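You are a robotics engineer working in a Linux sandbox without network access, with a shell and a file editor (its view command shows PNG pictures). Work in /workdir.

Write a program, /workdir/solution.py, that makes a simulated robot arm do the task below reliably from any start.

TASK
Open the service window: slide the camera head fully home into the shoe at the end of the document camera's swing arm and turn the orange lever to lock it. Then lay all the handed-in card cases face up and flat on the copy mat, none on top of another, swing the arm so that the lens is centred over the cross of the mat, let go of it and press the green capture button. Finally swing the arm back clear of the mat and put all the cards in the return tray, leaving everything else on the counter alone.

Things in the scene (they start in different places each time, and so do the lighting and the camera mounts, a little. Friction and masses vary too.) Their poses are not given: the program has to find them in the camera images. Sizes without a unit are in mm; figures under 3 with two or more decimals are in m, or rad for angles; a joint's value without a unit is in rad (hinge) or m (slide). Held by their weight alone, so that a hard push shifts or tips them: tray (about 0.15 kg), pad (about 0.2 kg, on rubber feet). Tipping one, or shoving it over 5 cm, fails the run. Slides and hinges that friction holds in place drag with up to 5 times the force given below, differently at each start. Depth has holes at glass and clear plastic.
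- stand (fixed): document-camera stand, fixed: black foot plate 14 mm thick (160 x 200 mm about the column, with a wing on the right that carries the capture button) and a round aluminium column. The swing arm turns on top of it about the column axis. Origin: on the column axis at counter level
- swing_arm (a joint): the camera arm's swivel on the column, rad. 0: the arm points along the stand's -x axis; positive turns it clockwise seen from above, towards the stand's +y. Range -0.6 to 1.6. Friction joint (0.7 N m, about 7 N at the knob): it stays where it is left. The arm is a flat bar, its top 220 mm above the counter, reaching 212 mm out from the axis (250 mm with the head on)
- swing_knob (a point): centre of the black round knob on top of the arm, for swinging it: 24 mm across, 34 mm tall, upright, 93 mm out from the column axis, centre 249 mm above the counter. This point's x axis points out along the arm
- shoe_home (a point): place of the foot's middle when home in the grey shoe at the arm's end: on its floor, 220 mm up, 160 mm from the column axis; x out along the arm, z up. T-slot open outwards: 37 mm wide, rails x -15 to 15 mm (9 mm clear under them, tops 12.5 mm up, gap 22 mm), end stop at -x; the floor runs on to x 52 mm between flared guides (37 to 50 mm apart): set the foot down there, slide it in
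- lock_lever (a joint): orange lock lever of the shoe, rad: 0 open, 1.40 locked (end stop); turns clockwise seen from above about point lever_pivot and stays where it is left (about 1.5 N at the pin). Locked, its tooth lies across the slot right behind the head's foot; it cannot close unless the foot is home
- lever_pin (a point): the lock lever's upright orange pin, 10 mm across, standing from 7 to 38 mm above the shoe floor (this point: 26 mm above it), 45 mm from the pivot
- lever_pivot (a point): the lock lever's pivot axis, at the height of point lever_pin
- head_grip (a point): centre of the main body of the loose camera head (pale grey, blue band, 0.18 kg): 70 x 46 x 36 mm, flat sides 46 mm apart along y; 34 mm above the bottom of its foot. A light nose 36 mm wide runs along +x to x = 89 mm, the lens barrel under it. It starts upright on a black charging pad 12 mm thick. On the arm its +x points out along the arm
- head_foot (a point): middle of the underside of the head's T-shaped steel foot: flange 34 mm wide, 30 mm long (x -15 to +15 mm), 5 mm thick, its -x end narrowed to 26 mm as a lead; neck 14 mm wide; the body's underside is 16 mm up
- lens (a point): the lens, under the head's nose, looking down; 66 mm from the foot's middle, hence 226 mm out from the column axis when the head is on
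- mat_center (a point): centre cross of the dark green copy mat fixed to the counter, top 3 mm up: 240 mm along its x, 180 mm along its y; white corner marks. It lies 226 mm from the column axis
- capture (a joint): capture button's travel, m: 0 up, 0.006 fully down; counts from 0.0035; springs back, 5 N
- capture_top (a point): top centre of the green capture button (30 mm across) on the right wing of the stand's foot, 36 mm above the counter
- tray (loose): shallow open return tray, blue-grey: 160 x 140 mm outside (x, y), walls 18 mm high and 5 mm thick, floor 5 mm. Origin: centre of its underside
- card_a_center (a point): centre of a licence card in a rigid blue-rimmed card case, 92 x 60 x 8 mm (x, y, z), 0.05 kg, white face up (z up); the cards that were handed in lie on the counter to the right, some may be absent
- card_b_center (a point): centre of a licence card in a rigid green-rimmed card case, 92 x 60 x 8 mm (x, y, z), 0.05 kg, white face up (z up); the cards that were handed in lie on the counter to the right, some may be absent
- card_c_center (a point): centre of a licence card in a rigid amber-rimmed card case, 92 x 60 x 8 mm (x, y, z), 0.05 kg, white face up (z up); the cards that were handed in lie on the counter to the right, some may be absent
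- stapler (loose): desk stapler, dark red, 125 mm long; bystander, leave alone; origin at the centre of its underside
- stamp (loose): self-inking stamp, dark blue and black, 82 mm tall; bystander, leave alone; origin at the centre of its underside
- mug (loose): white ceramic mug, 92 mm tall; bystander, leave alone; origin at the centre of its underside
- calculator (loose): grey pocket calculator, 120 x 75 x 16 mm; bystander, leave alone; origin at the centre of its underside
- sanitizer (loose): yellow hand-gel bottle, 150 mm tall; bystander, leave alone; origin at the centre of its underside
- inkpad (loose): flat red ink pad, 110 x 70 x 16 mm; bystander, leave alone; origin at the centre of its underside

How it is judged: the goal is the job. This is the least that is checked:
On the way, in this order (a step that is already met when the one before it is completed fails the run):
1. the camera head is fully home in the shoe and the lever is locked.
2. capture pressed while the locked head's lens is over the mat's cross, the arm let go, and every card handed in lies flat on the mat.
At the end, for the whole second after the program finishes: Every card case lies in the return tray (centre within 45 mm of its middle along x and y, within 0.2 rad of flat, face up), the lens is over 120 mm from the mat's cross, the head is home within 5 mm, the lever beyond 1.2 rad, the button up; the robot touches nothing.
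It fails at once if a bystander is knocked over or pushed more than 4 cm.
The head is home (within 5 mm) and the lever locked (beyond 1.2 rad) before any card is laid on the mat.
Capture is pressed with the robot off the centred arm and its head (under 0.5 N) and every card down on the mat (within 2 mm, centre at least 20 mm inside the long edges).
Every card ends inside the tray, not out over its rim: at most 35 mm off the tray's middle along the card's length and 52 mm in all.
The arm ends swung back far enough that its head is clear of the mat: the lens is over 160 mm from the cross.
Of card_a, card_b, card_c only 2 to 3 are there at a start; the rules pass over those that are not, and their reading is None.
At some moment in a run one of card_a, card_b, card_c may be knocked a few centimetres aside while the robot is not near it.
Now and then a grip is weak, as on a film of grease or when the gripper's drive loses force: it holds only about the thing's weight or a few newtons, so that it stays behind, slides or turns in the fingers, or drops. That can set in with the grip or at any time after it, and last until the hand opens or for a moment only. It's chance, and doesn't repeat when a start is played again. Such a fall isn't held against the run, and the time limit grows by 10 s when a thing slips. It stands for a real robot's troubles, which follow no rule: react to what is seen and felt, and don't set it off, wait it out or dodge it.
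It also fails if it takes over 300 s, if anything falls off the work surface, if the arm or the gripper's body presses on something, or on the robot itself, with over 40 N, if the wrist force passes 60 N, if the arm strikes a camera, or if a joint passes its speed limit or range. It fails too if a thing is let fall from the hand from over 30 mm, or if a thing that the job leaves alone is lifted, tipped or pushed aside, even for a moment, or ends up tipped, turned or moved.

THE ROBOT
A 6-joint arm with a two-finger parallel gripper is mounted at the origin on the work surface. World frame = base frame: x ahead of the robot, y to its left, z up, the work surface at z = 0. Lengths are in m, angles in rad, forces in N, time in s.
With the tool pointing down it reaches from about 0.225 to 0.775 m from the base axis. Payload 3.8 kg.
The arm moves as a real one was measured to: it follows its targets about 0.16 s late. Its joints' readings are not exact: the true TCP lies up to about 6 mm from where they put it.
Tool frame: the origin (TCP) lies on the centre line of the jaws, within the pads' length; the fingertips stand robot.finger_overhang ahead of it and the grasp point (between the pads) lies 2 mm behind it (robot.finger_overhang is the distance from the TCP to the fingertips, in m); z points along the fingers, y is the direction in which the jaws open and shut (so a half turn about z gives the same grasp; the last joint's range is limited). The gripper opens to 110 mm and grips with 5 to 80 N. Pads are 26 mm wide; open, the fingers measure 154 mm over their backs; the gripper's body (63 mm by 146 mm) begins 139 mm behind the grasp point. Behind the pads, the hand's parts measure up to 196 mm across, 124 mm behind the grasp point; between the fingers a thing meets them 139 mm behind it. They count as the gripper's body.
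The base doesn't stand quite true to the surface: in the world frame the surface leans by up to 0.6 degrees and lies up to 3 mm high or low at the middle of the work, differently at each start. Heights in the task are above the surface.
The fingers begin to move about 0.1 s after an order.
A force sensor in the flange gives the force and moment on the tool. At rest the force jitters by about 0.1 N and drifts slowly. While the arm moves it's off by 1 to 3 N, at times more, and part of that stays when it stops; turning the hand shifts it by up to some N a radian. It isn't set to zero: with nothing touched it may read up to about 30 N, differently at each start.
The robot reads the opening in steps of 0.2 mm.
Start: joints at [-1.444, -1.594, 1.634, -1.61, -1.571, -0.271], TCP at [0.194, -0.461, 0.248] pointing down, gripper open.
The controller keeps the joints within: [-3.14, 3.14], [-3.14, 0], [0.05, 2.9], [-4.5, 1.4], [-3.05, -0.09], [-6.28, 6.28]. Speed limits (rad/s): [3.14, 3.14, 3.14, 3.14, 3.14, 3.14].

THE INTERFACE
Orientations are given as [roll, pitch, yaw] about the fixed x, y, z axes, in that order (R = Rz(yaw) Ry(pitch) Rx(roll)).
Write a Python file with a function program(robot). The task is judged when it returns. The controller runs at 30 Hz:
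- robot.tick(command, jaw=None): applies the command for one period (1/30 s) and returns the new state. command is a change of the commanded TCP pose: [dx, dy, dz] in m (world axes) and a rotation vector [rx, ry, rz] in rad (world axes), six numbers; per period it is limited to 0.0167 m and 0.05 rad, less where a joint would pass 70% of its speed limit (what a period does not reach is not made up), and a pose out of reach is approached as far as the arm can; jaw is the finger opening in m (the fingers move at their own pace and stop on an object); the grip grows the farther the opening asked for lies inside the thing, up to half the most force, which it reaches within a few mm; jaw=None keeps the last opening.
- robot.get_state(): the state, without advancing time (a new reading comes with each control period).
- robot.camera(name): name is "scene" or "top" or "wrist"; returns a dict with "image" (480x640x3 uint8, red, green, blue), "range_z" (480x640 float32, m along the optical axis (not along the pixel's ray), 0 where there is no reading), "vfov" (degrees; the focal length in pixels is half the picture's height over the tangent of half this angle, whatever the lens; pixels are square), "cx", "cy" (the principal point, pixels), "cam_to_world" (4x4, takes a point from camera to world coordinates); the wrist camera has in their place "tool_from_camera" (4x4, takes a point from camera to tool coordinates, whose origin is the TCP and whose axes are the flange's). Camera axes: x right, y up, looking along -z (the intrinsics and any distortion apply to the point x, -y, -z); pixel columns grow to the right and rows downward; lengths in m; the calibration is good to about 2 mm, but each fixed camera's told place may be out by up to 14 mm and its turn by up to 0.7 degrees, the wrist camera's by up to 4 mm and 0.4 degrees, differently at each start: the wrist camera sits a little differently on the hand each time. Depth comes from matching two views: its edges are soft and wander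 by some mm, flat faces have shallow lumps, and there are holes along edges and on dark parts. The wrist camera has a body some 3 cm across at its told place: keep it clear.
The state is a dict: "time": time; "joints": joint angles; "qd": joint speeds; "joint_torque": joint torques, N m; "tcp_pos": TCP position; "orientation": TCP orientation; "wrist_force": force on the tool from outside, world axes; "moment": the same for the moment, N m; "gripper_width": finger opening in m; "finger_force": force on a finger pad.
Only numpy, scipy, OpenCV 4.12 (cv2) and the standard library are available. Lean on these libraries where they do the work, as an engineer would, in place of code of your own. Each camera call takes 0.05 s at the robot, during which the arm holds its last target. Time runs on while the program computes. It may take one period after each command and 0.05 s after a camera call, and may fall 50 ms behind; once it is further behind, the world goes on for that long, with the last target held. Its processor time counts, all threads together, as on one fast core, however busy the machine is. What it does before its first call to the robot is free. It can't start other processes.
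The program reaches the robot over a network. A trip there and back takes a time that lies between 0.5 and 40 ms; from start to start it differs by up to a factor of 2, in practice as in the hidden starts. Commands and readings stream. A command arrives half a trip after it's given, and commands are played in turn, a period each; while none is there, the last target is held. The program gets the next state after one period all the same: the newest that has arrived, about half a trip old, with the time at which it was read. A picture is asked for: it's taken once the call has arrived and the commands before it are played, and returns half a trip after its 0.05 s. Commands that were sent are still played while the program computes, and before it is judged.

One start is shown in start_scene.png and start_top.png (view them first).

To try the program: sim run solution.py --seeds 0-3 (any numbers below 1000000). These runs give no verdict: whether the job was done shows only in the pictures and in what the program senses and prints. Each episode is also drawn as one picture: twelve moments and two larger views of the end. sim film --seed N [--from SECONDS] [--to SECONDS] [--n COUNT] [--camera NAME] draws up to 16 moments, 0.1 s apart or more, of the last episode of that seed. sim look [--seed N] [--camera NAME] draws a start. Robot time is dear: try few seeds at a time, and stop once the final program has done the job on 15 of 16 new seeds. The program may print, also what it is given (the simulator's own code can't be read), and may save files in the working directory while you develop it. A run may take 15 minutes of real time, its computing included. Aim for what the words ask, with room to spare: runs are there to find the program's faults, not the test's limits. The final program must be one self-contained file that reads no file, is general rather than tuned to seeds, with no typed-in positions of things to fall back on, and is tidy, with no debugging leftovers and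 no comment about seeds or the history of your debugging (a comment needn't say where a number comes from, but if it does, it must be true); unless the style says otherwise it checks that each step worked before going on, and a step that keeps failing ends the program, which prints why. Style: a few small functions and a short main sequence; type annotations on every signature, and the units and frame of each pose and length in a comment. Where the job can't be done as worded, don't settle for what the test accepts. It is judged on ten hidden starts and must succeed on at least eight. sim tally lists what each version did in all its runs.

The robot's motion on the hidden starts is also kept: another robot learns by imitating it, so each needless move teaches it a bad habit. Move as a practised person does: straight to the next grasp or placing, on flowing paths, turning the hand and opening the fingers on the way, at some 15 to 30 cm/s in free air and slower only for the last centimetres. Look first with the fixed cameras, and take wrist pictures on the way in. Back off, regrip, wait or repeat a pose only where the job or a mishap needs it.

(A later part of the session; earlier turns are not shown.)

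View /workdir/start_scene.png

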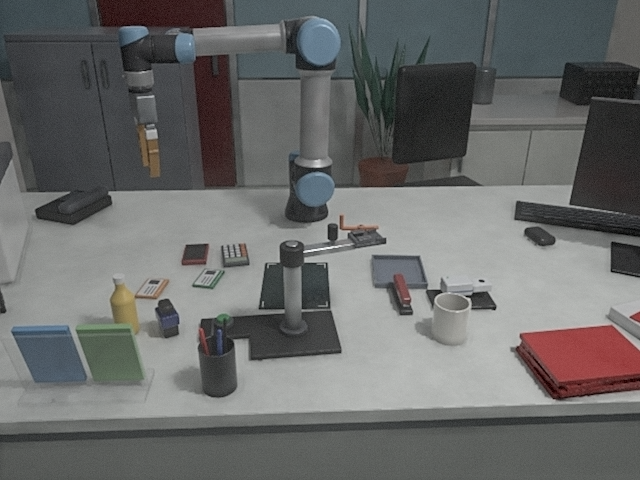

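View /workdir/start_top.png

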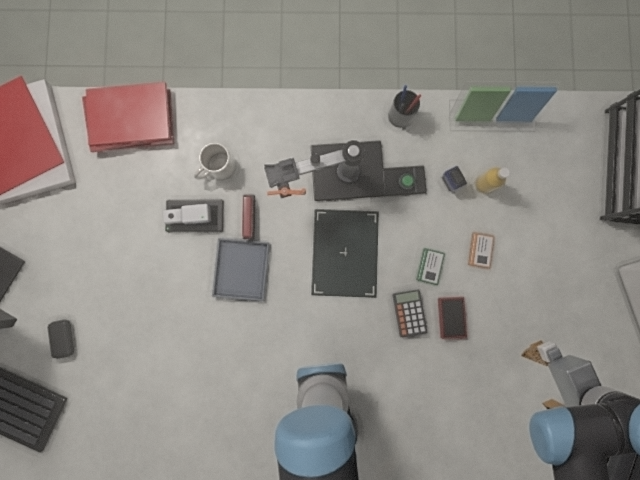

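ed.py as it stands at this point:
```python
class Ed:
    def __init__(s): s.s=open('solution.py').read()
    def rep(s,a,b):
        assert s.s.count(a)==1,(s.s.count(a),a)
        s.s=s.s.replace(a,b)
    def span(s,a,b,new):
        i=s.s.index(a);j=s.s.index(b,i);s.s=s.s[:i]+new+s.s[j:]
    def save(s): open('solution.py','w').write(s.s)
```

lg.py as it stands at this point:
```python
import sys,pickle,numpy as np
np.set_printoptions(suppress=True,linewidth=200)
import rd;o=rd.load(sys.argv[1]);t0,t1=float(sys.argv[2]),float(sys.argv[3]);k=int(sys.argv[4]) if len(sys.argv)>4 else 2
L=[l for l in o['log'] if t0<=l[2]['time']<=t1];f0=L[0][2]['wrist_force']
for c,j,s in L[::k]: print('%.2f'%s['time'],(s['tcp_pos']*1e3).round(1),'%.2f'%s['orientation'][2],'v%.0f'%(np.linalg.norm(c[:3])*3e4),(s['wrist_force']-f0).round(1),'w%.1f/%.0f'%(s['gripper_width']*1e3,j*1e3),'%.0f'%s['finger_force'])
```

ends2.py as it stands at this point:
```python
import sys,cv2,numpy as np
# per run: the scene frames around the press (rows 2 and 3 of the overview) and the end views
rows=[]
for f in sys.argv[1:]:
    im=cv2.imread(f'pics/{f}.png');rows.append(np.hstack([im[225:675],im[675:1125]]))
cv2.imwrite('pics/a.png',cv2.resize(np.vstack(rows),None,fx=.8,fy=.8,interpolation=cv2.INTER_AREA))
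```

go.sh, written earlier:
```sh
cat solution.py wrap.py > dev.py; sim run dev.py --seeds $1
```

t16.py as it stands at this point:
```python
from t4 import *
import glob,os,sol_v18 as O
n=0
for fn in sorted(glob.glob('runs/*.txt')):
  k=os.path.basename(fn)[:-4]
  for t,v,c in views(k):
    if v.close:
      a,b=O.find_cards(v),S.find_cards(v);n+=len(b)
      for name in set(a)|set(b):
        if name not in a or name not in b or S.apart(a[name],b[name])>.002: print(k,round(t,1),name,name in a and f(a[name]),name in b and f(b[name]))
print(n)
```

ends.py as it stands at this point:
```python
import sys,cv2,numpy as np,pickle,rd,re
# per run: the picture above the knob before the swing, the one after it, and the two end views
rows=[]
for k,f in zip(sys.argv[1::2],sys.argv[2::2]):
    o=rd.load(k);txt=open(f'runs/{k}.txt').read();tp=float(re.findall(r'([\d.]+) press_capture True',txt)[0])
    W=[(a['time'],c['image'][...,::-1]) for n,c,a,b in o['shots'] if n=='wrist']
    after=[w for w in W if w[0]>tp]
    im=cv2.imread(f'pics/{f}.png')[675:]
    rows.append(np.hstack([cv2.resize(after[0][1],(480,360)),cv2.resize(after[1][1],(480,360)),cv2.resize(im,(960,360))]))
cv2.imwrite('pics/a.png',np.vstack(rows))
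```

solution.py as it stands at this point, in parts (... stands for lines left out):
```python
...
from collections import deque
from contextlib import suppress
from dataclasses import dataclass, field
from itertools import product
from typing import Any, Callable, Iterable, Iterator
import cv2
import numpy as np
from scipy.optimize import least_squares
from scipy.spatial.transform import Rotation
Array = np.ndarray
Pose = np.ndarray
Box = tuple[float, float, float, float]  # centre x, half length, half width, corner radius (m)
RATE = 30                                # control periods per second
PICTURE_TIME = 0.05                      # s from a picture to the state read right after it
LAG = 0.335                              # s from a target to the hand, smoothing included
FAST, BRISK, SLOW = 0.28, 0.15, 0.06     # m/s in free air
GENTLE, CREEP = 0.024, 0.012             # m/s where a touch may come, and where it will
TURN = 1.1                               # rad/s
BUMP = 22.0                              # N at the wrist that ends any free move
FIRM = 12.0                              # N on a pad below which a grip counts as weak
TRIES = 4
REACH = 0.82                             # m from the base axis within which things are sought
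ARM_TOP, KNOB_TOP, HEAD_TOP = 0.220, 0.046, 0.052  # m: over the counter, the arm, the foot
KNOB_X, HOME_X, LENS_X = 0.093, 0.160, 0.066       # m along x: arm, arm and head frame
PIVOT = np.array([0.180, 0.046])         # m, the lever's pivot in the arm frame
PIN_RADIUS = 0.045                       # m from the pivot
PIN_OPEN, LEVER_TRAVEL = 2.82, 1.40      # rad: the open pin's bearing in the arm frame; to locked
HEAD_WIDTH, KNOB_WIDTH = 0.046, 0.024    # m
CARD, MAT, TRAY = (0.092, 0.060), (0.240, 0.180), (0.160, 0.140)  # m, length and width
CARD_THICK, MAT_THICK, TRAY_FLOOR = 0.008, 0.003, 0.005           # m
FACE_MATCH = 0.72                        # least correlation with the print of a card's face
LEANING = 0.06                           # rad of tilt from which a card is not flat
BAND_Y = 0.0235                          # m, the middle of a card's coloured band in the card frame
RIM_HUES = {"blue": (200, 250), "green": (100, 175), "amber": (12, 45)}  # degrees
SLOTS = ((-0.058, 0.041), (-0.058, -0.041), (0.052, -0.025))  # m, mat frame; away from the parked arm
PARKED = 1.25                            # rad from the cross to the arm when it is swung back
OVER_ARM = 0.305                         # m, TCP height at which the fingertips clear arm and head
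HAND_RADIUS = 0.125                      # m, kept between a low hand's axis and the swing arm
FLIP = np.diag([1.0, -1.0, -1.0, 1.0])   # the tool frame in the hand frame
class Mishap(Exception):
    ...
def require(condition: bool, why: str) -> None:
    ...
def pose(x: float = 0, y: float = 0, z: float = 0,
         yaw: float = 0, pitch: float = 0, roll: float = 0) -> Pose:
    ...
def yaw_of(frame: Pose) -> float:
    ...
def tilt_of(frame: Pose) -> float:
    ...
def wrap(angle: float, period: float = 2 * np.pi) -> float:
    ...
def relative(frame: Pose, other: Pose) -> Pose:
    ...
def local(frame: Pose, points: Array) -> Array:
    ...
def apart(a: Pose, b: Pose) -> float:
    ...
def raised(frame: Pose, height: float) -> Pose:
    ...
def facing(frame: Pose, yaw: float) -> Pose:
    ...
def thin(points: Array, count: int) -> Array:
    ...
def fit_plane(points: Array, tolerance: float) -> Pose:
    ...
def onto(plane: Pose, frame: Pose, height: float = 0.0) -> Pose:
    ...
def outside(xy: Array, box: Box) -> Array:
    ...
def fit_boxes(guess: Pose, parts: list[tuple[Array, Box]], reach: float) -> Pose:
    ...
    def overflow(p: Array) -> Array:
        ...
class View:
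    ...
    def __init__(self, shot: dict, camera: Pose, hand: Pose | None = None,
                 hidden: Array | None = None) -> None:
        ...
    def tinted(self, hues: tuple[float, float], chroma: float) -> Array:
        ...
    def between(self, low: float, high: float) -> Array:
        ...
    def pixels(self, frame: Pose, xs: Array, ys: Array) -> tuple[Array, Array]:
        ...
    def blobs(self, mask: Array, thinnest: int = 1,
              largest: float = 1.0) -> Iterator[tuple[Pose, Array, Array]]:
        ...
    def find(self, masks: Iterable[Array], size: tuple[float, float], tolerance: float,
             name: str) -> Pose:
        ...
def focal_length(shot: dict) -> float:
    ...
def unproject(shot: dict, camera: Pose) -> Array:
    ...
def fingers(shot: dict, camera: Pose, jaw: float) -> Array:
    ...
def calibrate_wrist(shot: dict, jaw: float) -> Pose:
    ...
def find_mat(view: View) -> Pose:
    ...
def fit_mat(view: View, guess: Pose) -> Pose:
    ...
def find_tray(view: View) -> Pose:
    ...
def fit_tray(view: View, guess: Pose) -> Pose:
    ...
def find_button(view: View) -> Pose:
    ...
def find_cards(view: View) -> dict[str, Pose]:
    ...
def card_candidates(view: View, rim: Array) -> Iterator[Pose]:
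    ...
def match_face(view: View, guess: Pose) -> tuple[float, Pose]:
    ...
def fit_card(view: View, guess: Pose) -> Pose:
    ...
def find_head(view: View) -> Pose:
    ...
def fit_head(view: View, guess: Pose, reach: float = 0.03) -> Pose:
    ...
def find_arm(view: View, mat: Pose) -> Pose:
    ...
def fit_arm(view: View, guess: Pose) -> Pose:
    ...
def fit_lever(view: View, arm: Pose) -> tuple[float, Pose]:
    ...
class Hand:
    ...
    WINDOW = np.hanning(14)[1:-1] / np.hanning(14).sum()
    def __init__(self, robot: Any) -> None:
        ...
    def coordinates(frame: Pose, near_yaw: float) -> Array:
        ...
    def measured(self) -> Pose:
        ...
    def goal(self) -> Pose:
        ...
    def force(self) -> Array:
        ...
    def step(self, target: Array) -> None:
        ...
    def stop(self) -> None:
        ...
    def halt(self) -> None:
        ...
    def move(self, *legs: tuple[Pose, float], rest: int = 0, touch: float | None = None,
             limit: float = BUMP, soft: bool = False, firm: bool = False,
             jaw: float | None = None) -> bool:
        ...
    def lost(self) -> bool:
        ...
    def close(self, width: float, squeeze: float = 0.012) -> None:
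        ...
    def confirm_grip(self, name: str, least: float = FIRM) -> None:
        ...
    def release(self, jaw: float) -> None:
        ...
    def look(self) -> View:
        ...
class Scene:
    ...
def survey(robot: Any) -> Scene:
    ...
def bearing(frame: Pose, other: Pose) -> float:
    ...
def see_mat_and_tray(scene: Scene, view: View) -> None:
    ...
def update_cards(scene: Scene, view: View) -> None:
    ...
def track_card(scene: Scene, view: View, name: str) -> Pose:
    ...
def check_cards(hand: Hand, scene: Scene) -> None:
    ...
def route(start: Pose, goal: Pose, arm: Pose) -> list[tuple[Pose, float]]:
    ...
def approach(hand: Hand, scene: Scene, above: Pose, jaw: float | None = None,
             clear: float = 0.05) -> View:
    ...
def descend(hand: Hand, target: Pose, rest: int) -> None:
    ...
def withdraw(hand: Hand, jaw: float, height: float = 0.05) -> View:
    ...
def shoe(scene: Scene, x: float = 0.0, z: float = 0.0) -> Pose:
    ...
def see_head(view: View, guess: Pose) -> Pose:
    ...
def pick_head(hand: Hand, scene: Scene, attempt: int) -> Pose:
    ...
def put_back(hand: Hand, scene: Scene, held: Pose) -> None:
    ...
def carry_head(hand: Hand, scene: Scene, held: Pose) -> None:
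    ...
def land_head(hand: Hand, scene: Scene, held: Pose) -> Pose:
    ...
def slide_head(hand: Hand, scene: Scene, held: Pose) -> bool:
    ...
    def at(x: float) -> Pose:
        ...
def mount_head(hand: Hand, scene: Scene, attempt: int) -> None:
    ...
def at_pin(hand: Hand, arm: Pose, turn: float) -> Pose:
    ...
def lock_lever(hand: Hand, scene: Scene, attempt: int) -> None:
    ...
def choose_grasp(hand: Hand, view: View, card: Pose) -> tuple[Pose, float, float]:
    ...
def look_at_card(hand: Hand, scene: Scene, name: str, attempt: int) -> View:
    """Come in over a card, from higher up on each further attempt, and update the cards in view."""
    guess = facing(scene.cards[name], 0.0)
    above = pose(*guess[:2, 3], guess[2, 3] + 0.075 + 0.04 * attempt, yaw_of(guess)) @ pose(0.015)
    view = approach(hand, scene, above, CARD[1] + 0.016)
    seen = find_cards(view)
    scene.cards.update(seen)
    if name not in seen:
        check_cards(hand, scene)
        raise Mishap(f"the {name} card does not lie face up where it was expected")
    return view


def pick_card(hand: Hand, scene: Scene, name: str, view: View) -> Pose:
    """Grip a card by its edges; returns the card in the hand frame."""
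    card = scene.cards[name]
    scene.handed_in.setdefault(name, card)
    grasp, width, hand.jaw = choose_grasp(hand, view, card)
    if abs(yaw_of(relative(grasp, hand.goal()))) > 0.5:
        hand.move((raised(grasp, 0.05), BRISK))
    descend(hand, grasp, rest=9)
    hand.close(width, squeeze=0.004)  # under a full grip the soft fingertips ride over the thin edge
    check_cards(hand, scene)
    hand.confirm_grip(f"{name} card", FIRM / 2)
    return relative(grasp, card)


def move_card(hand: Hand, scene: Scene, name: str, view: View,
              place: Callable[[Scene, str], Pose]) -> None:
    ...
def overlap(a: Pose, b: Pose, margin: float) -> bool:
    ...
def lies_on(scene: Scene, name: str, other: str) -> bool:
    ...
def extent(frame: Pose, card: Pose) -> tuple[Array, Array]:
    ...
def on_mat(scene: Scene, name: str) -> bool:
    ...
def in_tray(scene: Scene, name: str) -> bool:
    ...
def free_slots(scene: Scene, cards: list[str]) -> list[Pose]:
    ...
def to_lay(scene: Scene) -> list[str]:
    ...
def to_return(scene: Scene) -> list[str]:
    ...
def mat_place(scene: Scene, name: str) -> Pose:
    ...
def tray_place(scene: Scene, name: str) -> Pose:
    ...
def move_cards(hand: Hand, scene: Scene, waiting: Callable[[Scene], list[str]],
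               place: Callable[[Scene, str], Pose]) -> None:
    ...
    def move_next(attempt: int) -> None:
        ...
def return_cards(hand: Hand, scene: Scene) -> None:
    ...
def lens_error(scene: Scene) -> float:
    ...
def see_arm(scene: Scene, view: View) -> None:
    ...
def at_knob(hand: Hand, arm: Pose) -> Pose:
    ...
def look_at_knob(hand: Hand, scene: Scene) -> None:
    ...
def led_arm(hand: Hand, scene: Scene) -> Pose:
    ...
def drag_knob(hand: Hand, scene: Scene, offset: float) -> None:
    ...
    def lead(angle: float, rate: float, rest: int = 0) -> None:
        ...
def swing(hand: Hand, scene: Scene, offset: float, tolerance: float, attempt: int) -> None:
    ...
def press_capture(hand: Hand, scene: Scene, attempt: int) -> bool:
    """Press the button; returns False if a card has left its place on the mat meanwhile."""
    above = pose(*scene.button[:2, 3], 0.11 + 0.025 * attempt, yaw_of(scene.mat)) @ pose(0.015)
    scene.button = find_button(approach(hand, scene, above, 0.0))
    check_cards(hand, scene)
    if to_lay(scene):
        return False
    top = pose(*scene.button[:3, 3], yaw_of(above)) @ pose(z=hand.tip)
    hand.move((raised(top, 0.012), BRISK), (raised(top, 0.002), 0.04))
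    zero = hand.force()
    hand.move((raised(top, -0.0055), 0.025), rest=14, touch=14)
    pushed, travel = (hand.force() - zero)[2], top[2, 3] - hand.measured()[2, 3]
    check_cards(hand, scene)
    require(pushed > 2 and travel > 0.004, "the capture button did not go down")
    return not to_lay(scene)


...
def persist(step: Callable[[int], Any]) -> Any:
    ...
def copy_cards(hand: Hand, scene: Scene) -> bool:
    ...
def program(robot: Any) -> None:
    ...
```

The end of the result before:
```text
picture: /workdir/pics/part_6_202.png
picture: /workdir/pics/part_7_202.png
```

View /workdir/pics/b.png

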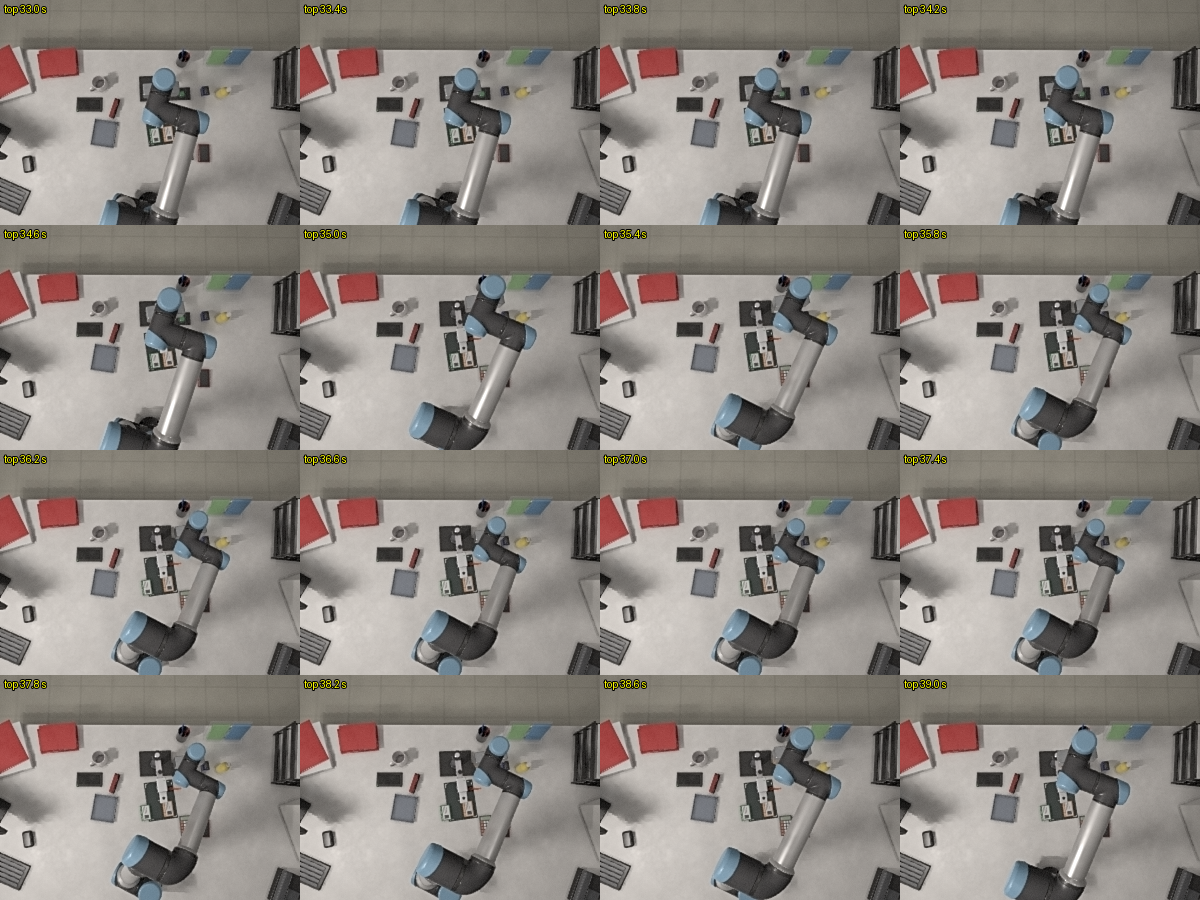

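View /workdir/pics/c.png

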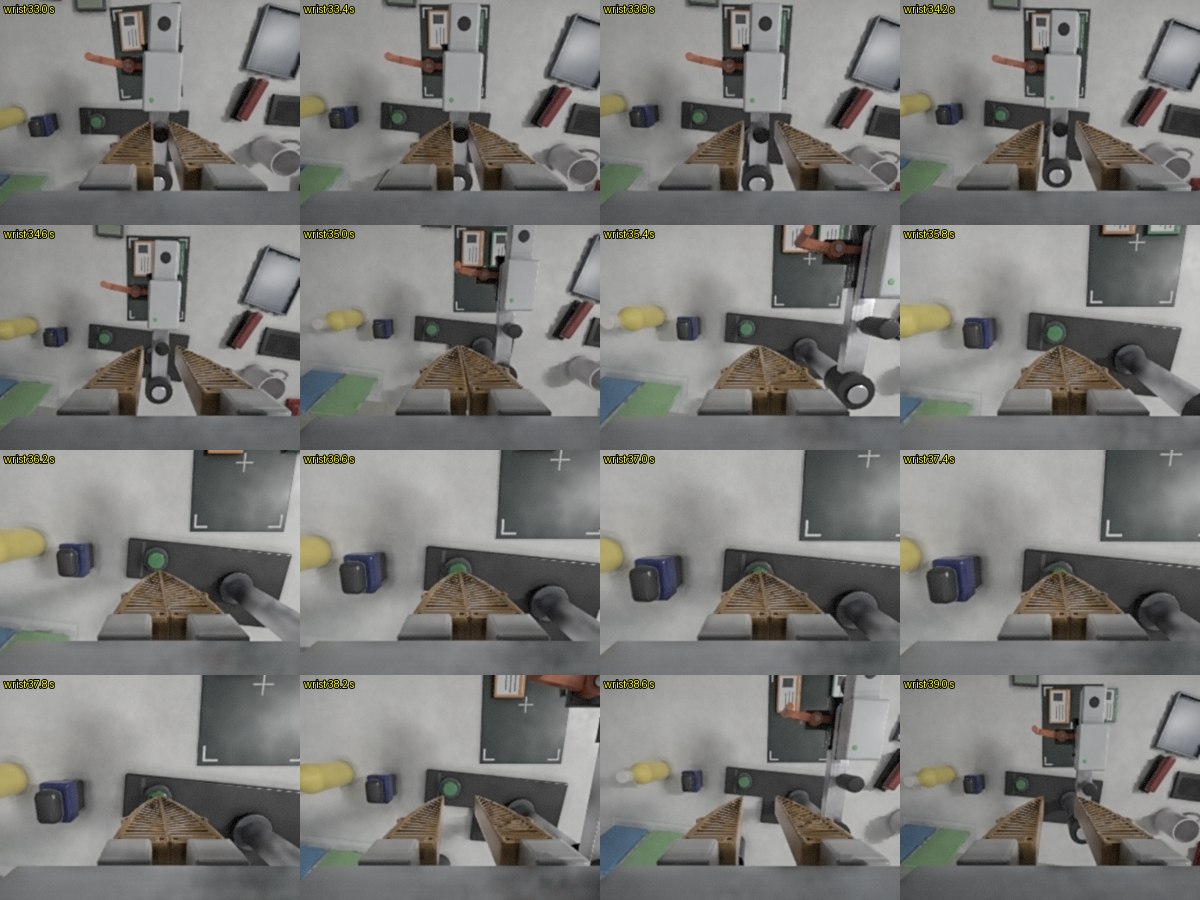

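```bash
cd /workdir && python3 - <<'E'
from ed import Ed
e=Ed()
e.rep('''    check_cards(hand, scene)
    if to_lay(scene):
        return False
    top = pose(*scene.button[:3, 3], yaw_of(above)) @ pose(z=hand.tip)
    hand.move((raised(top, 0.012), BRISK), (raised(top, 0.002), 0.04))
''','''    top = pose(*scene.button[:3, 3], yaw_of(above)) @ pose(z=hand.tip)
    hand.move((raised(top, 0.012), BRISK), (raised(top, 0.002), 0.04))
    check_cards(hand, scene)
    if to_lay(scene):
        return False
''')
e.save()
E
sh go.sh 202; grep -A3 -B3 press_capture runs/$(ls -t runs | grep txt | head -1) | cut -c1-170
```

```text
seed 202: ran (79.94 s, 0.69 s of it while the program computed)
  peaks (forces smoothed over 0.04 s; joint_speed as a share of its limit): {'wrist_N': 17.86, 'joint_speed': 0.42}
  printed:
    Done: the cards are copied and in the tray.
    KEY 0.4192 ['[-2.2, 1.2, -0.2, 0.001, 0.007]', '1.4', 'lens off 1.2 mm', 'lens off 1.1 mm', 'lens off 0.4 mm', 'lens off 2.5 mm'] [] ["21.28('green',", "27.34('amber',", "47.79('green',", "70.11('green',", "77.10('amber',"]
seed 202 drawn, picture: /workdir/pics/film_69_202.png
1 run
 34.32 swing lens off 1.2 mm
 35.86 find_button [664.7, -191.6, 36.1, 0.134, 0.005]
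 36.53 find_cards ('top', {'green': [398.2, 33.2, 8.3, 0.149, 0.0], 'amber': [421.0, -104.1, 8.2, 0.203, 0.0]})
 36.53 press_capture False
 38.42 fit_arm [696.3, -30.9, 220.5, -3.008, 0.006]
 38.42 fit_head [539.0, -51.5, 219.6, -3.002, 0.019]
 38.42 find_cards ('wrist', {'green': [399.8, 30.9, 11.1, 0.147, 0.055]})
--
 56.56 find_button [664.4, -191.9, 36.2, 0.181, 0.006]
 57.23 find_cards ('top', {'green': [411.6, -24.8, 7.6, 0.107, 0.0], 'amber': [421.7, -101.8, 7.6, 0.249, 0.0]})
 58.08 find_cards ('top', {'green': [412.0, -23.8, 8.3, 0.133, 0.001]})
 58.08 press_capture True
 59.99 fit_arm [696.5, -31.2, 220.4, -3.009, 0.006]
 59.99 fit_head [539.1, -52.9, 219.6, -3.002, 0.004]
 60.05 find_cards ('wrist', {})
```

```bash
cd /workdir && python3 lg.py 0.4192 56.9 58.4 2; md5sum solution.py; sim run solution.py --seeds 204-207
```

```text
56.92 [ 677.4 -189.9  105.8] 0.14 v140 [0. 0. 0.] w0.5/0 0
56.99 [ 675.5 -190.3   98.6] 0.14 v130 [ 1.1 -1.3 -0.9] w0.5/0 0
57.06 [ 673.  -190.7   90.7] 0.14 v105 [ 1.6 -1.1 -1.3] w0.5/0 0
57.12 [ 670.4 -191.    82.5] 0.14 v73 [ 1.   0.7 -0.6] w0.5/0 0
57.27 [ 666.1 -191.6   68.5] 0.14 v48 [ 0.2 -0.8 -2.4] w0.5/0 0
57.33 [ 665.2 -191.7   65. ] 0.14 v37 [ 0.9 -0.7 -1.2] w0.5/0 0
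57.40 [ 664.8 -191.8   62.5] 0.14 v33 [ 0.6 -1.1 -1.1] w0.5/0 0
57.47 [ 664.7 -191.9   60.1] 0.14 v29 [ 1.  -0.6 -1.1] w0.5/0 0
57.53 [ 664.5 -191.8   57.7] 0.14 v26 [ 0.2 -0.6 -1. ] w0.5/0 0
57.60 [ 664.4 -191.9   55.5] 0.14 v24 [ 0.4 -0.8 -1.6] w0.5/0 0
57.67 [ 664.4 -191.9   53.6] 0.14 v20 [ 0.3 -0.6 -1.5] w0.5/0 0
57.73 [ 664.4 -191.9   51.9] 0.14 v13 [ 0.4 -0.9  0.7] w0.5/0 1
57.80 [ 664.5 -191.9   50.5] 0.14 v5 [0.4 0.3 1.4] w0.5/0 1
57.87 [ 664.5 -191.9   49.4] 0.14 v1 [ 0.7 -0.   1.7] w0.5/0 1
57.93 [ 664.5 -191.9   48.7] 0.14 v0 [ 0.2 -0.5  2.1] w0.5/0 2
58.00 [ 664.5 -191.9   48.3] 0.14 v0 [ 0.3 -0.   2.8] w0.5/0 2
58.14 [ 664.6 -192.    48.1] 0.14 v6 [ 0.  -0.4  2.9] w0.5/0 2
58.21 [ 664.6 -192.    48.1] 0.14 v31 [-0.3 -0.6  2.8] w0.5/0 2
58.27 [ 664.5 -191.9   48.3] 0.14 v78 [-0.2  0.1  2. ] w0.5/0 2
58.34 [ 664.4 -191.9   49.6] 0.14 v142 [-0.1 -0.1  0.8] w0.5/0 1
d50bcee0350673cf54de3557b07eaf2b  solution.py
seed 204: ran (67.11 s, 0.17 s of it while the program computed)
  peaks (forces smoothed over 0.04 s; joint_speed as a share of its limit): {'wrist_N': 17.9, 'joint_speed': 0.41}
  printed:
    Done: the cards are copied and in the tray.
seed 205: ran (59.68 s, 0.11 s of it while the program computed)
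  peaks (forces smoothed over 0.04 s; joint_speed as a share of its limit): {'wrist_N': 18.96, 'joint_speed': 0.43}
  printed:
    Done: the cards are copied and in the tray.
seed 206: ran (59.49 s, 0.06 s of it while the program computed)
  peaks (forces smoothed over 0.04 s; joint_speed as a share of its limit): {'wrist_N': 17.47, 'joint_speed': 0.4}
  printed:
    Done: the cards are copied and in the tray.
seed 207: ran (73.49 s, 0.24 s of it while the program computed)
  peaks (forces smoothed over 0.04 s; joint_speed as a share of its limit): {'wrist_N': 25.3, 'joint_speed': 0.5}
  printed:
    Done: the cards are copied and in the tray.
seed 204 drawn, picture: /workdir/pics/film_73_204.png
seed 205 drawn, picture: /workdir/pics/film_73_205.png
seed 206 drawn, picture: /workdir/pics/film_73_206.png
seed 207 drawn, picture: /workdir/pics/film_73_207.png
4 run
```

```bash
cd /workdir && python3 - <<'E'
import glob,pickle,re,numpy as np
for fn in sorted(glob.glob('runs/*.txt')):
    txt=open(fn).read();m=re.findall(r'([\d.]+) press_capture True',txt)
    if not m: continue
    tp=float(m[0]);top=[eval(b)[2] for a,b in re.findall(r'([\d.]+) find_button (\[.*\])',txt) if float(a)<tp][-1]
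    L=[s for c,j,s in pickle.load(open(fn[:-3]+'log','rb')) if tp-1.1<s['time']<tp+.45]
    t=np.array([s['time'] for s in L]);z=np.array([s['tcp_pos'][2]*1e3-17-top for s in L]);F=np.array([s['wrist_force'][2] for s in L]);i=z.argmin()
    dn=np.arange(len(z))<=i;free=F[dn&(z>1.5)&(z<7)].mean()
    print(fn[5:11],'depth %.1f'%-z.min(),'F at depth 0..5:',np.interp(np.arange(-1,6),-z[dn],F[dn]-free).round(1),'end %.1f'%(F[i-3:i+1].mean()-free),'vs zero %.1f'%(F[t<tp][-4:].mean()-F[dn&(z>13)][-4:].mean()))
E
python3 ends2.py film_73_20{4,5,6,7}
```

View /workdir/pics/a.png

```text
0.3894 depth 5.1 F at depth 0..5: [-0.7 -0.4  1.4  1.9  2.6  2.7  3.2] end 3.0 vs zero 3.8
0.3940 depth 5.2 F at depth 0..5: [0.2 0.1 1.5 1.9 2.1 3.1 3.9] end 3.9 vs zero 3.1
0.3965 depth 5.0 F at depth 0..5: [0.5 1.5 2.3 2.7 3.1 3.7 4.4] end 4.4 vs zero 4.0
0.3966 depth 5.1 F at depth 0..5: [-0.3  1.6  2.3  2.6  3.4  4.   4.6] end 4.5 vs zero 4.9
0.4040 depth 5.2 F at depth 0..5: [0.3 0.3 0.5 0.8 2.2 2.7 3. ] end 3.1 vs zero 2.4
0.4059 depth 5.1 F at depth 0..5: [0.1 1.  1.4 1.8 2.3 3.  3.7] end 3.7 vs zero 4.0
0.4088 depth 5.2 F at depth 0..5: [-0.2  0.4  1.9  2.6  2.8  3.6  4.1] end 4.2 vs zero 4.6
0.4113 depth 5.1 F at depth 0..5: [0.6 1.4 2.4 3.4 3.5 3.6 3.8] end 3.9 vs zero 4.4
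0.4146 depth 5.1 F at depth 0..5: [0.3 0.4 1.9 2.6 2.9 3.3 3.8] end 3.9 vs zero 3.6
0.4167 depth 5.1 F at depth 0..5: [0.4 2.  2.7 3.2 3.7 4.3 4.9] end 4.9 vs zero 5.4
0.4192 depth 5.1 F at depth 0..5: [-0.4 -0.2  1.1  2.5  2.8  3.3  4.1] end 4.1 vs zero 4.2
0.4199 depth 5.1 F at depth 0..5: [1.4 2.1 2.6 3.  3.2 3.9 4.6] end 4.7 vs zero 4.2
0.4226 depth 5.1 F at depth 0..5: [0.3 1.4 2.1 2.9 3.4 3.8 4.1] end 4.0 vs zero 4.3
0.4235 depth 5.0 F at depth 0..5: [0.3 0.8 1.6 2.  2.5 2.7 3.5] end 3.4 vs zero 3.8
0.4337 depth 5.1 F at depth 0..5: [-0.4 -0.7  1.   1.8  2.3  2.9  3.4] end 3.4 vs zero 3.5
0.4365 depth 5.1 F at depth 0..5: [0.1 0.2 1.4 2.5 2.9 4.1 4.3] end 4.4 vs zero 3.8
0.4410 depth 5.1 F at depth 0..5: [0.1 0.5 1.9 2.5 3.  3.8 4.1] end 4.2 vs zero 4.8
0.4456 depth 5.0 F at depth 0..5: [0.9 1.6 2.2 3.2 3.7 4.4 5. ] end 5.1 vs zero 4.8
```

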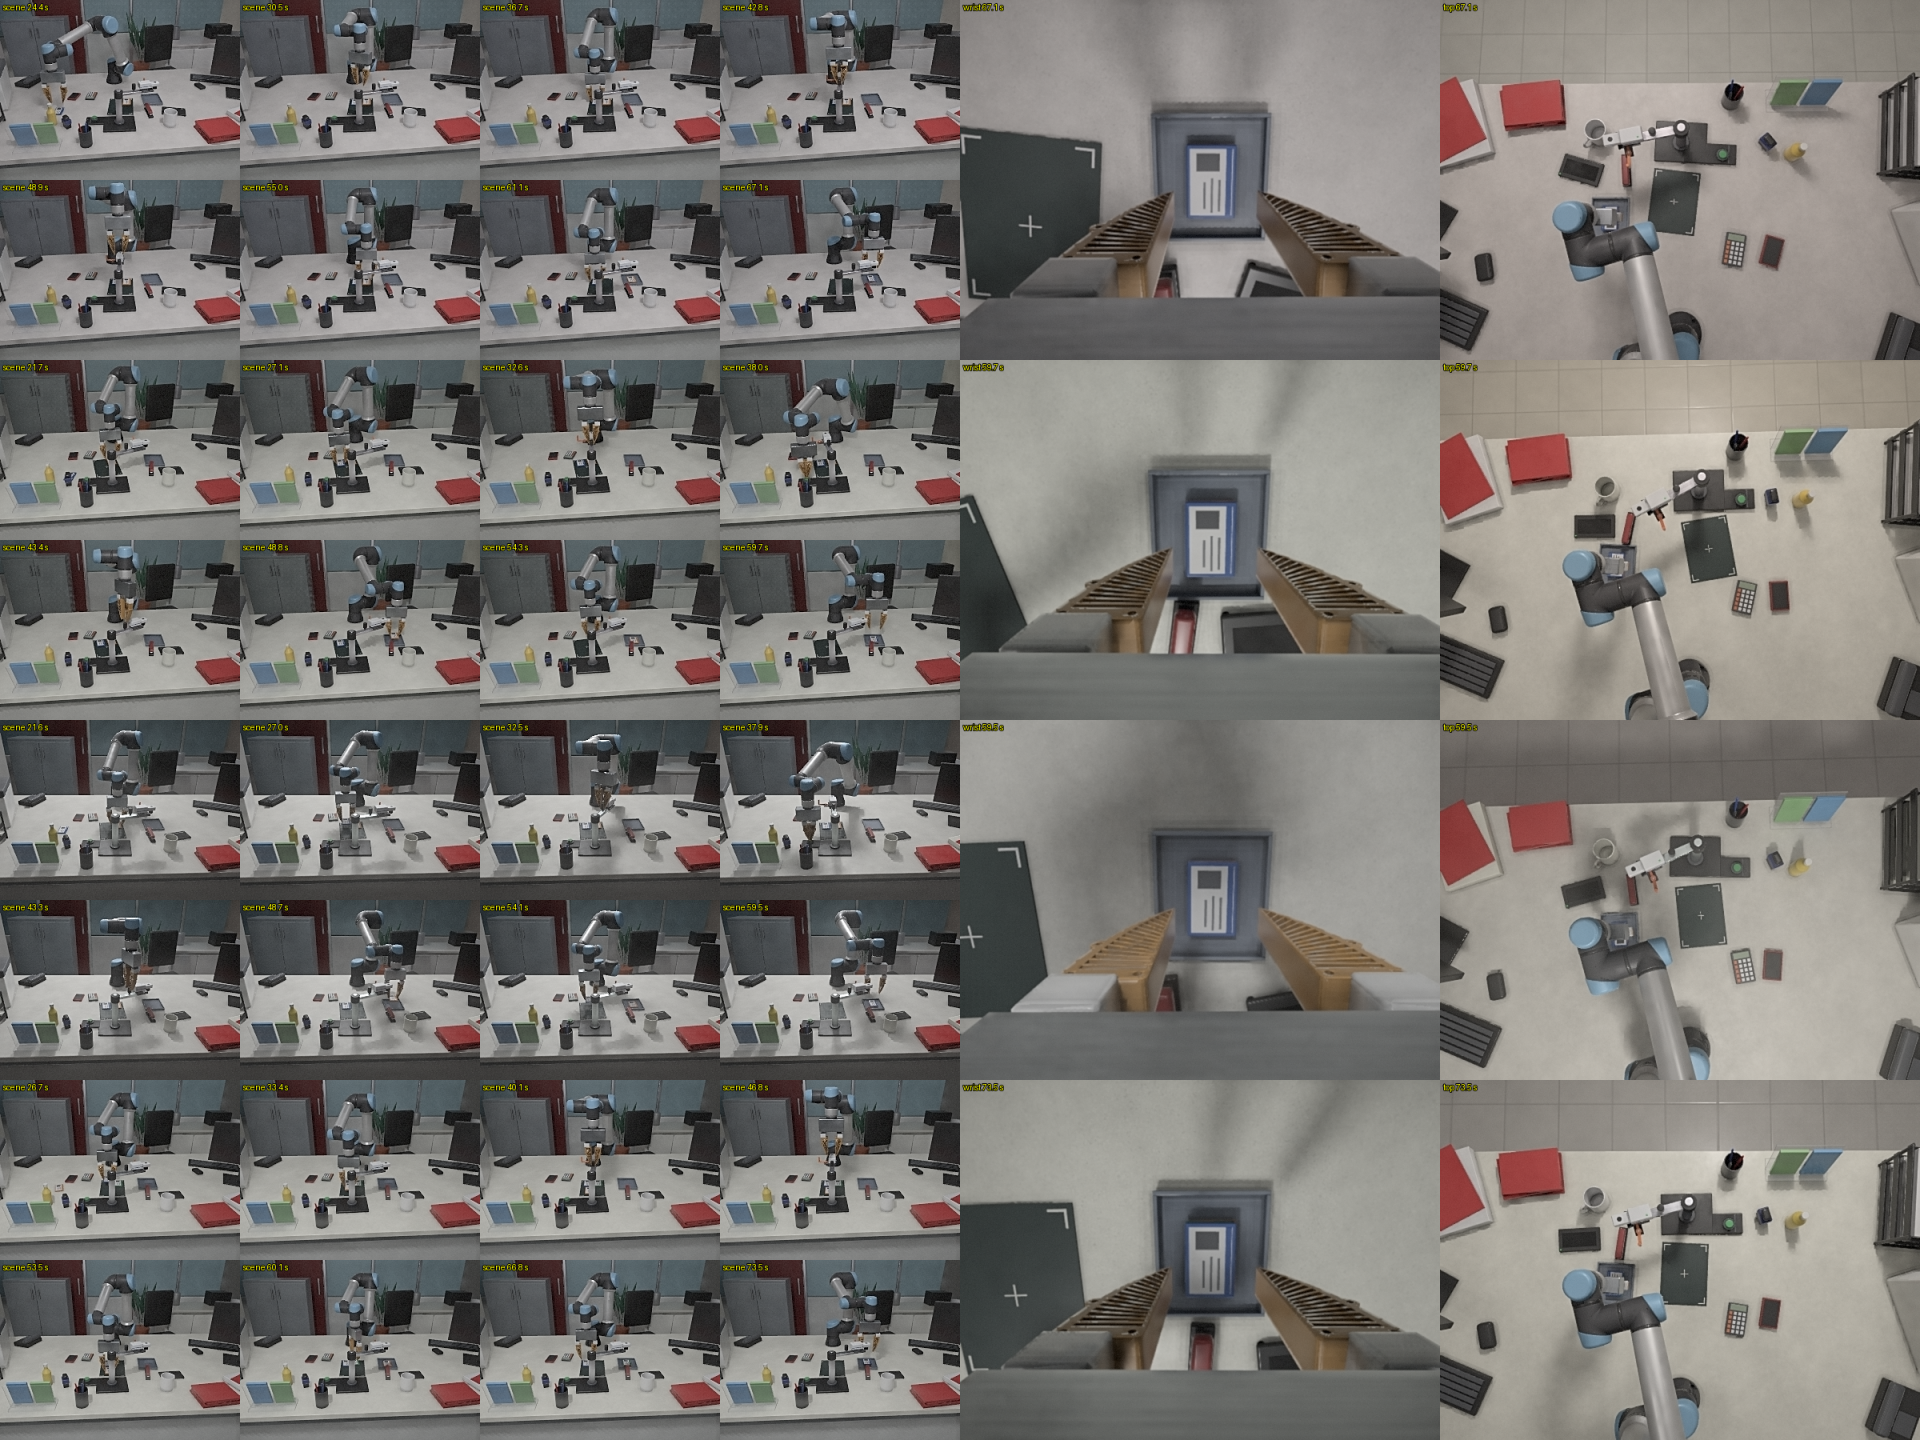

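```bash
cd /workdir && python3 - <<'E'
from ed import Ed
e=Ed()
e.rep('''    zero = hand.force()
    hand.move((raised(top, -0.0055), 0.025), rest=14, touch=14)
    pushed, travel = (hand.force() - zero)[2], top[2, 3] - hand.measured()[2, 3]
    check_cards(hand, scene)
    require(pushed > 2 and travel > 0.004, "the capture button did not go down")
''','''    stopped = hand.move((raised(top, -0.003), GENTLE), (raised(top, -0.01), CREEP), rest=12, touch=9)
    travel = top[2, 3] - hand.measured()[2, 3]
    hand.move((raised(top, 0.005), BRISK))
    check_cards(hand, scene)
    require(stopped and travel > 0.004, "the capture button did not go down")
''')
e.rep('"""Press the button; returns False','"""Press the button to its end stop; returns False')
e.save()
E
awk 'length>110' solution.py; sh go.sh 107; T=$(grep "press_capture True" runs/0.4040.txt | awk '{print $1}'); grep find_button runs/0.4040.txt; python3 lg.py 0.4040 $(python3 -c "print($T-1.4,$T+.6)") 1
```

```text
seed 107: ran (60.09 s, 0.23 s of it while the program computed)
  peaks (forces smoothed over 0.04 s; joint_speed as a share of its limit): {'wrist_N': 29.16, 'joint_speed': 0.42}
  printed:
    Done: the cards are copied and in the tray.
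    KEY 0.4040 ['[-3.6, 0.1, -0.5, -0.005, 0.003]', '1.4', 'lens off 0.2 mm', 'lens off -1.9 mm'] [] ["21.23('blue',", "27.80('amber',", "50.29('blue',", "57.27('amber',"]
seed 107 drawn, picture: /workdir/pics/film_74_107.png
1 run
  0.20 find_button [672.6, -210.0, 31.0, -1.558, 0.001]
 36.46 find_button [677.3, -190.4, 39.7, -0.333, 0.008]
37.13 [ 679.3 -189.9   72.1] 0.20 v49 [0. 0. 0.] w0.5/0 0
37.17 [ 678.7 -190.    70.1] 0.20 v41 [ 0.3 -0.7  0.3] w0.5/0 0
37.20 [ 678.3 -190.1   68.6] 0.20 v37 [ 0.6 -0.6  0.9] w0.5/0 0
37.23 [ 678.  -190.2   67.4] 0.20 v34 [ 0.4 -0.6  0.9] w0.5/0 0
37.27 [ 677.8 -190.3   66.1] 0.20 v32 [ 0.2 -0.9  1. ] w0.5/0 0
37.30 [ 677.7 -190.3   64.9] 0.20 v29 [ 0.9 -0.5  1.2] w0.5/0 0
37.33 [ 677.6 -190.4   63.7] 0.20 v27 [ 0.5 -0.5  1. ] w0.5/0 0
37.37 [ 677.5 -190.4   62.5] 0.20 v25 [ 0.8 -0.5  1.4] w0.5/0 0
37.40 [ 677.4 -190.4   61.4] 0.20 v23 [ 0.5 -0.2  0.9] w0.5/0 0
37.43 [ 677.3 -190.4   60.3] 0.20 v21 [ 0.2 -0.7  1. ] w0.5/0 0
37.47 [ 677.3 -190.4   59.3] 0.20 v19 [ 0.5 -0.4  0.8] w0.5/0 0
37.50 [ 677.3 -190.4   58.3] 0.20 v18 [ 0.2 -0.   0.5] w0.5/0 0
37.53 [ 677.3 -190.4   57.5] 0.20 v17 [ 0.  -0.6  0.5] w0.5/0 0
37.57 [ 677.3 -190.4   56.7] 0.20 v15 [ 0.3 -0.   0.4] w0.5/0 0
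37.60 [ 677.3 -190.4   56. ] 0.20 v14 [ 0.2 -0.3  0.2] w0.5/0 0
37.63 [ 677.3 -190.4   55.3] 0.20 v13 [ 0.4 -0.6  0.4] w0.5/0 0
37.67 [ 677.3 -190.4   54.6] 0.20 v12 [-0.2 -0.5  1.8] w0.5/0 1
37.70 [ 677.3 -190.5   54.2] 0.20 v12 [ 0.5 -0.2  2.5] w0.5/0 1
37.73 [ 677.3 -190.4   53.7] 0.20 v12 [0.1 0.1 2.6] w0.5/0 1
37.77 [ 677.3 -190.4   53.2] 0.20 v12 [0.2 0.1 2.9] w0.5/0 1
37.80 [ 677.3 -190.5   52.8] 0.20 v12 [-0.1  0.1  3.3] w0.5/0 1
37.83 [ 677.3 -190.4   52.4] 0.20 v12 [-0.1  0.2  3.8] w0.5/0 1
37.87 [ 677.4 -190.5   52. ] 0.20 v12 [-0.5  0.5  3.8] w0.5/0 1
37.90 [ 677.4 -190.4   51.6] 0.20 v12 [-0.8  0.1  4. ] w0.5/0 2
37.93 [ 677.4 -190.4   51.2] 0.20 v12 [-0.4 -0.1  4.5] w0.5/0 2
37.97 [ 677.4 -190.5   50.8] 0.20 v12 [-0.5  0.3  5. ] w0.5/0 2
38.00 [ 677.4 -190.4   50.5] 0.20 v11 [-0.4  0.5  4.7] w0.5/0 2
38.03 [ 677.4 -190.5   50.1] 0.20 v10 [-0.8  0.3  5.3] w0.5/0 2
38.07 [ 677.4 -190.5   49.7] 0.20 v9 [-0.7  0.4  4.7] w0.5/0 2
38.10 [ 677.4 -190.5   49.4] 0.20 v8 [-0.5  0.6  5.2] w0.5/0 2
38.13 [ 677.4 -190.4   49. ] 0.20 v6 [-0.5  0.4  5.2] w0.5/0 2
38.17 [ 677.4 -190.5   48.7] 0.20 v4 [-1.2  0.8  5.7] w0.5/0 3
38.20 [ 677.5 -190.5   48.5] 0.20 v2 [-1.7  0.9  8.6] w0.5/0 4
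38.23 [ 677.5 -190.5   48.3] 0.20 v1 [-2.2  1.4 10.7] w0.5/0 5
38.27 [ 677.5 -190.5   48.2] 0.20 v48 [-3.2  1.3 11.7] w0.5/0 6
38.30 [ 677.5 -190.5   48.1] 0.20 v1 [-3.7  1.8 12.5] w0.5/0 6
38.33 [ 677.5 -190.5   48.2] 0.20 v6 [-3.3  1.8 12.1] w0.5/0 6
38.37 [ 677.5 -190.5   48.3] 0.20 v15 [-3.5  1.3 10. ] w0.5/0 5
38.48 [ 677.5 -190.5   48.8] 0.20 v28 [-2.1  1.2  4.8] w0.5/0 2
38.52 [ 677.5 -190.5   49. ] 0.20 v44 [-2.1  1.   4.8] w0.5/0 2
38.55 [ 677.5 -190.5   49.2] 0.20 v63 [-2.   0.7  4.5] w0.5/0 2
38.58 [ 677.5 -190.5   49.5] 0.20 v84 [-1.8  0.3  4.6] w0.5/0 2
38.62 [ 677.4 -190.5   50.2] 0.20 v108 [-1.3  0.4  3.1] w0.5/0 2
38.65 [ 677.4 -190.5   51.2] 0.20 v134 [-0.8  0.3  2. ] w0.5/0 2
38.68 [ 677.4 -190.4   52.7] 0.20 v162 [ 0.2 -0.2  1.4] w0.5/0 1
38.72 [ 677.3 -190.3   54.8] 0.20 v189 [ 0.5 -1.   0.2] w0.5/0 1
38.75 [ 677.2 -190.2   57.6] 0.20 v214 [ 0.6 -0.5 -0.5] w0.5/0 0
38.78 [ 677.  -189.9   61. ] 0.20 v237 [ 0.7 -0.3 -0. ] w0.5/0 0
38.82 [ 676.8 -189.6   65.3] 0.20 v256 [ 1.  -0.8 -1.3] w0.5/0 0
38.85 [ 676.6 -189.1   70.4] 0.20 v269 [ 0.5 -1.  -1.6] w0.5/0 0
38.88 [ 676.4 -188.6   76.4] 0.20 v276 [ 1.2 -0.9 -0.2] w0.5/46 0
38.92 [ 676.1 -187.8   83.1] 0.20 v278 [ 0.8 -0.8 -0.4] w0.5/46 0
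38.95 [ 675.8 -186.9   90.4] 0.20 v278 [ 0.9 -0.3 -0.5] w0.5/46 0
38.98 [ 675.5 -186.    98.4] 0.20 v278 [ 0.9  0.  -0.8] w1.1/46 0
39.02 [ 675.1 -184.9  106.7] 0.20 v278 [ 0.2 -0.4 -0.8] w7.3/46 0
39.05 [ 674.7 -183.8  115.3] 0.20 v278 [ 0.7 -0.2 -0.2] w17.4/46 0
```

```bash
cd /workdir && python3 - <<'E'
from ed import Ed
e=Ed()
e.rep("(raised(top, -0.01), CREEP)","(raised(top, -0.013), CREEP)")
e.rep('''    hand.move((raised(top, 0.005), BRISK))
''','')
e.save()
E
awk 'length>110' solution.py; md5sum solution.py; sim run solution.py --seeds 300-303
```

```text
f251783ce819498fed24977472ea84f0  solution.py
seed 300: ran (72.13 s, 0.33 s of it while the program computed)
  peaks (forces smoothed over 0.04 s; joint_speed as a share of its limit): {'wrist_N': 17.37, 'joint_speed': 0.41}
  printed:
    Done: the cards are copied and in the tray.
seed 301: ran (59.16 s)
  peaks (forces smoothed over 0.04 s; joint_speed as a share of its limit): {'wrist_N': 23.63, 'joint_speed': 0.43}
  printed:
    Done: the cards are copied and in the tray.
seed 302: ran (60.52 s, 0.05 s of it while the program computed)
  peaks (forces smoothed over 0.04 s; joint_speed as a share of its limit): {'wrist_N': 22.35, 'joint_speed': 0.4}
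  printed:
    Done: the cards are copied and in the tray.
seed 303: ran (63.49 s, 0.27 s of it while the program computed)
  peaks (forces smoothed over 0.04 s; joint_speed as a share of its limit): {'wrist_N': 23.05, 'joint_speed': 0.4}
  printed:
    Trying again: the thing slipped out of the fingers
    Done: the cards are copied and in the tray.
seed 300 drawn, picture: /workdir/pics/film_78_300.png
seed 301 drawn, picture: /workdir/pics/film_78_301.png
seed 302 drawn, picture: /workdir/pics/film_78_302.png
seed 303 drawn, picture: /workdir/pics/film_78_303.png
4 run
```

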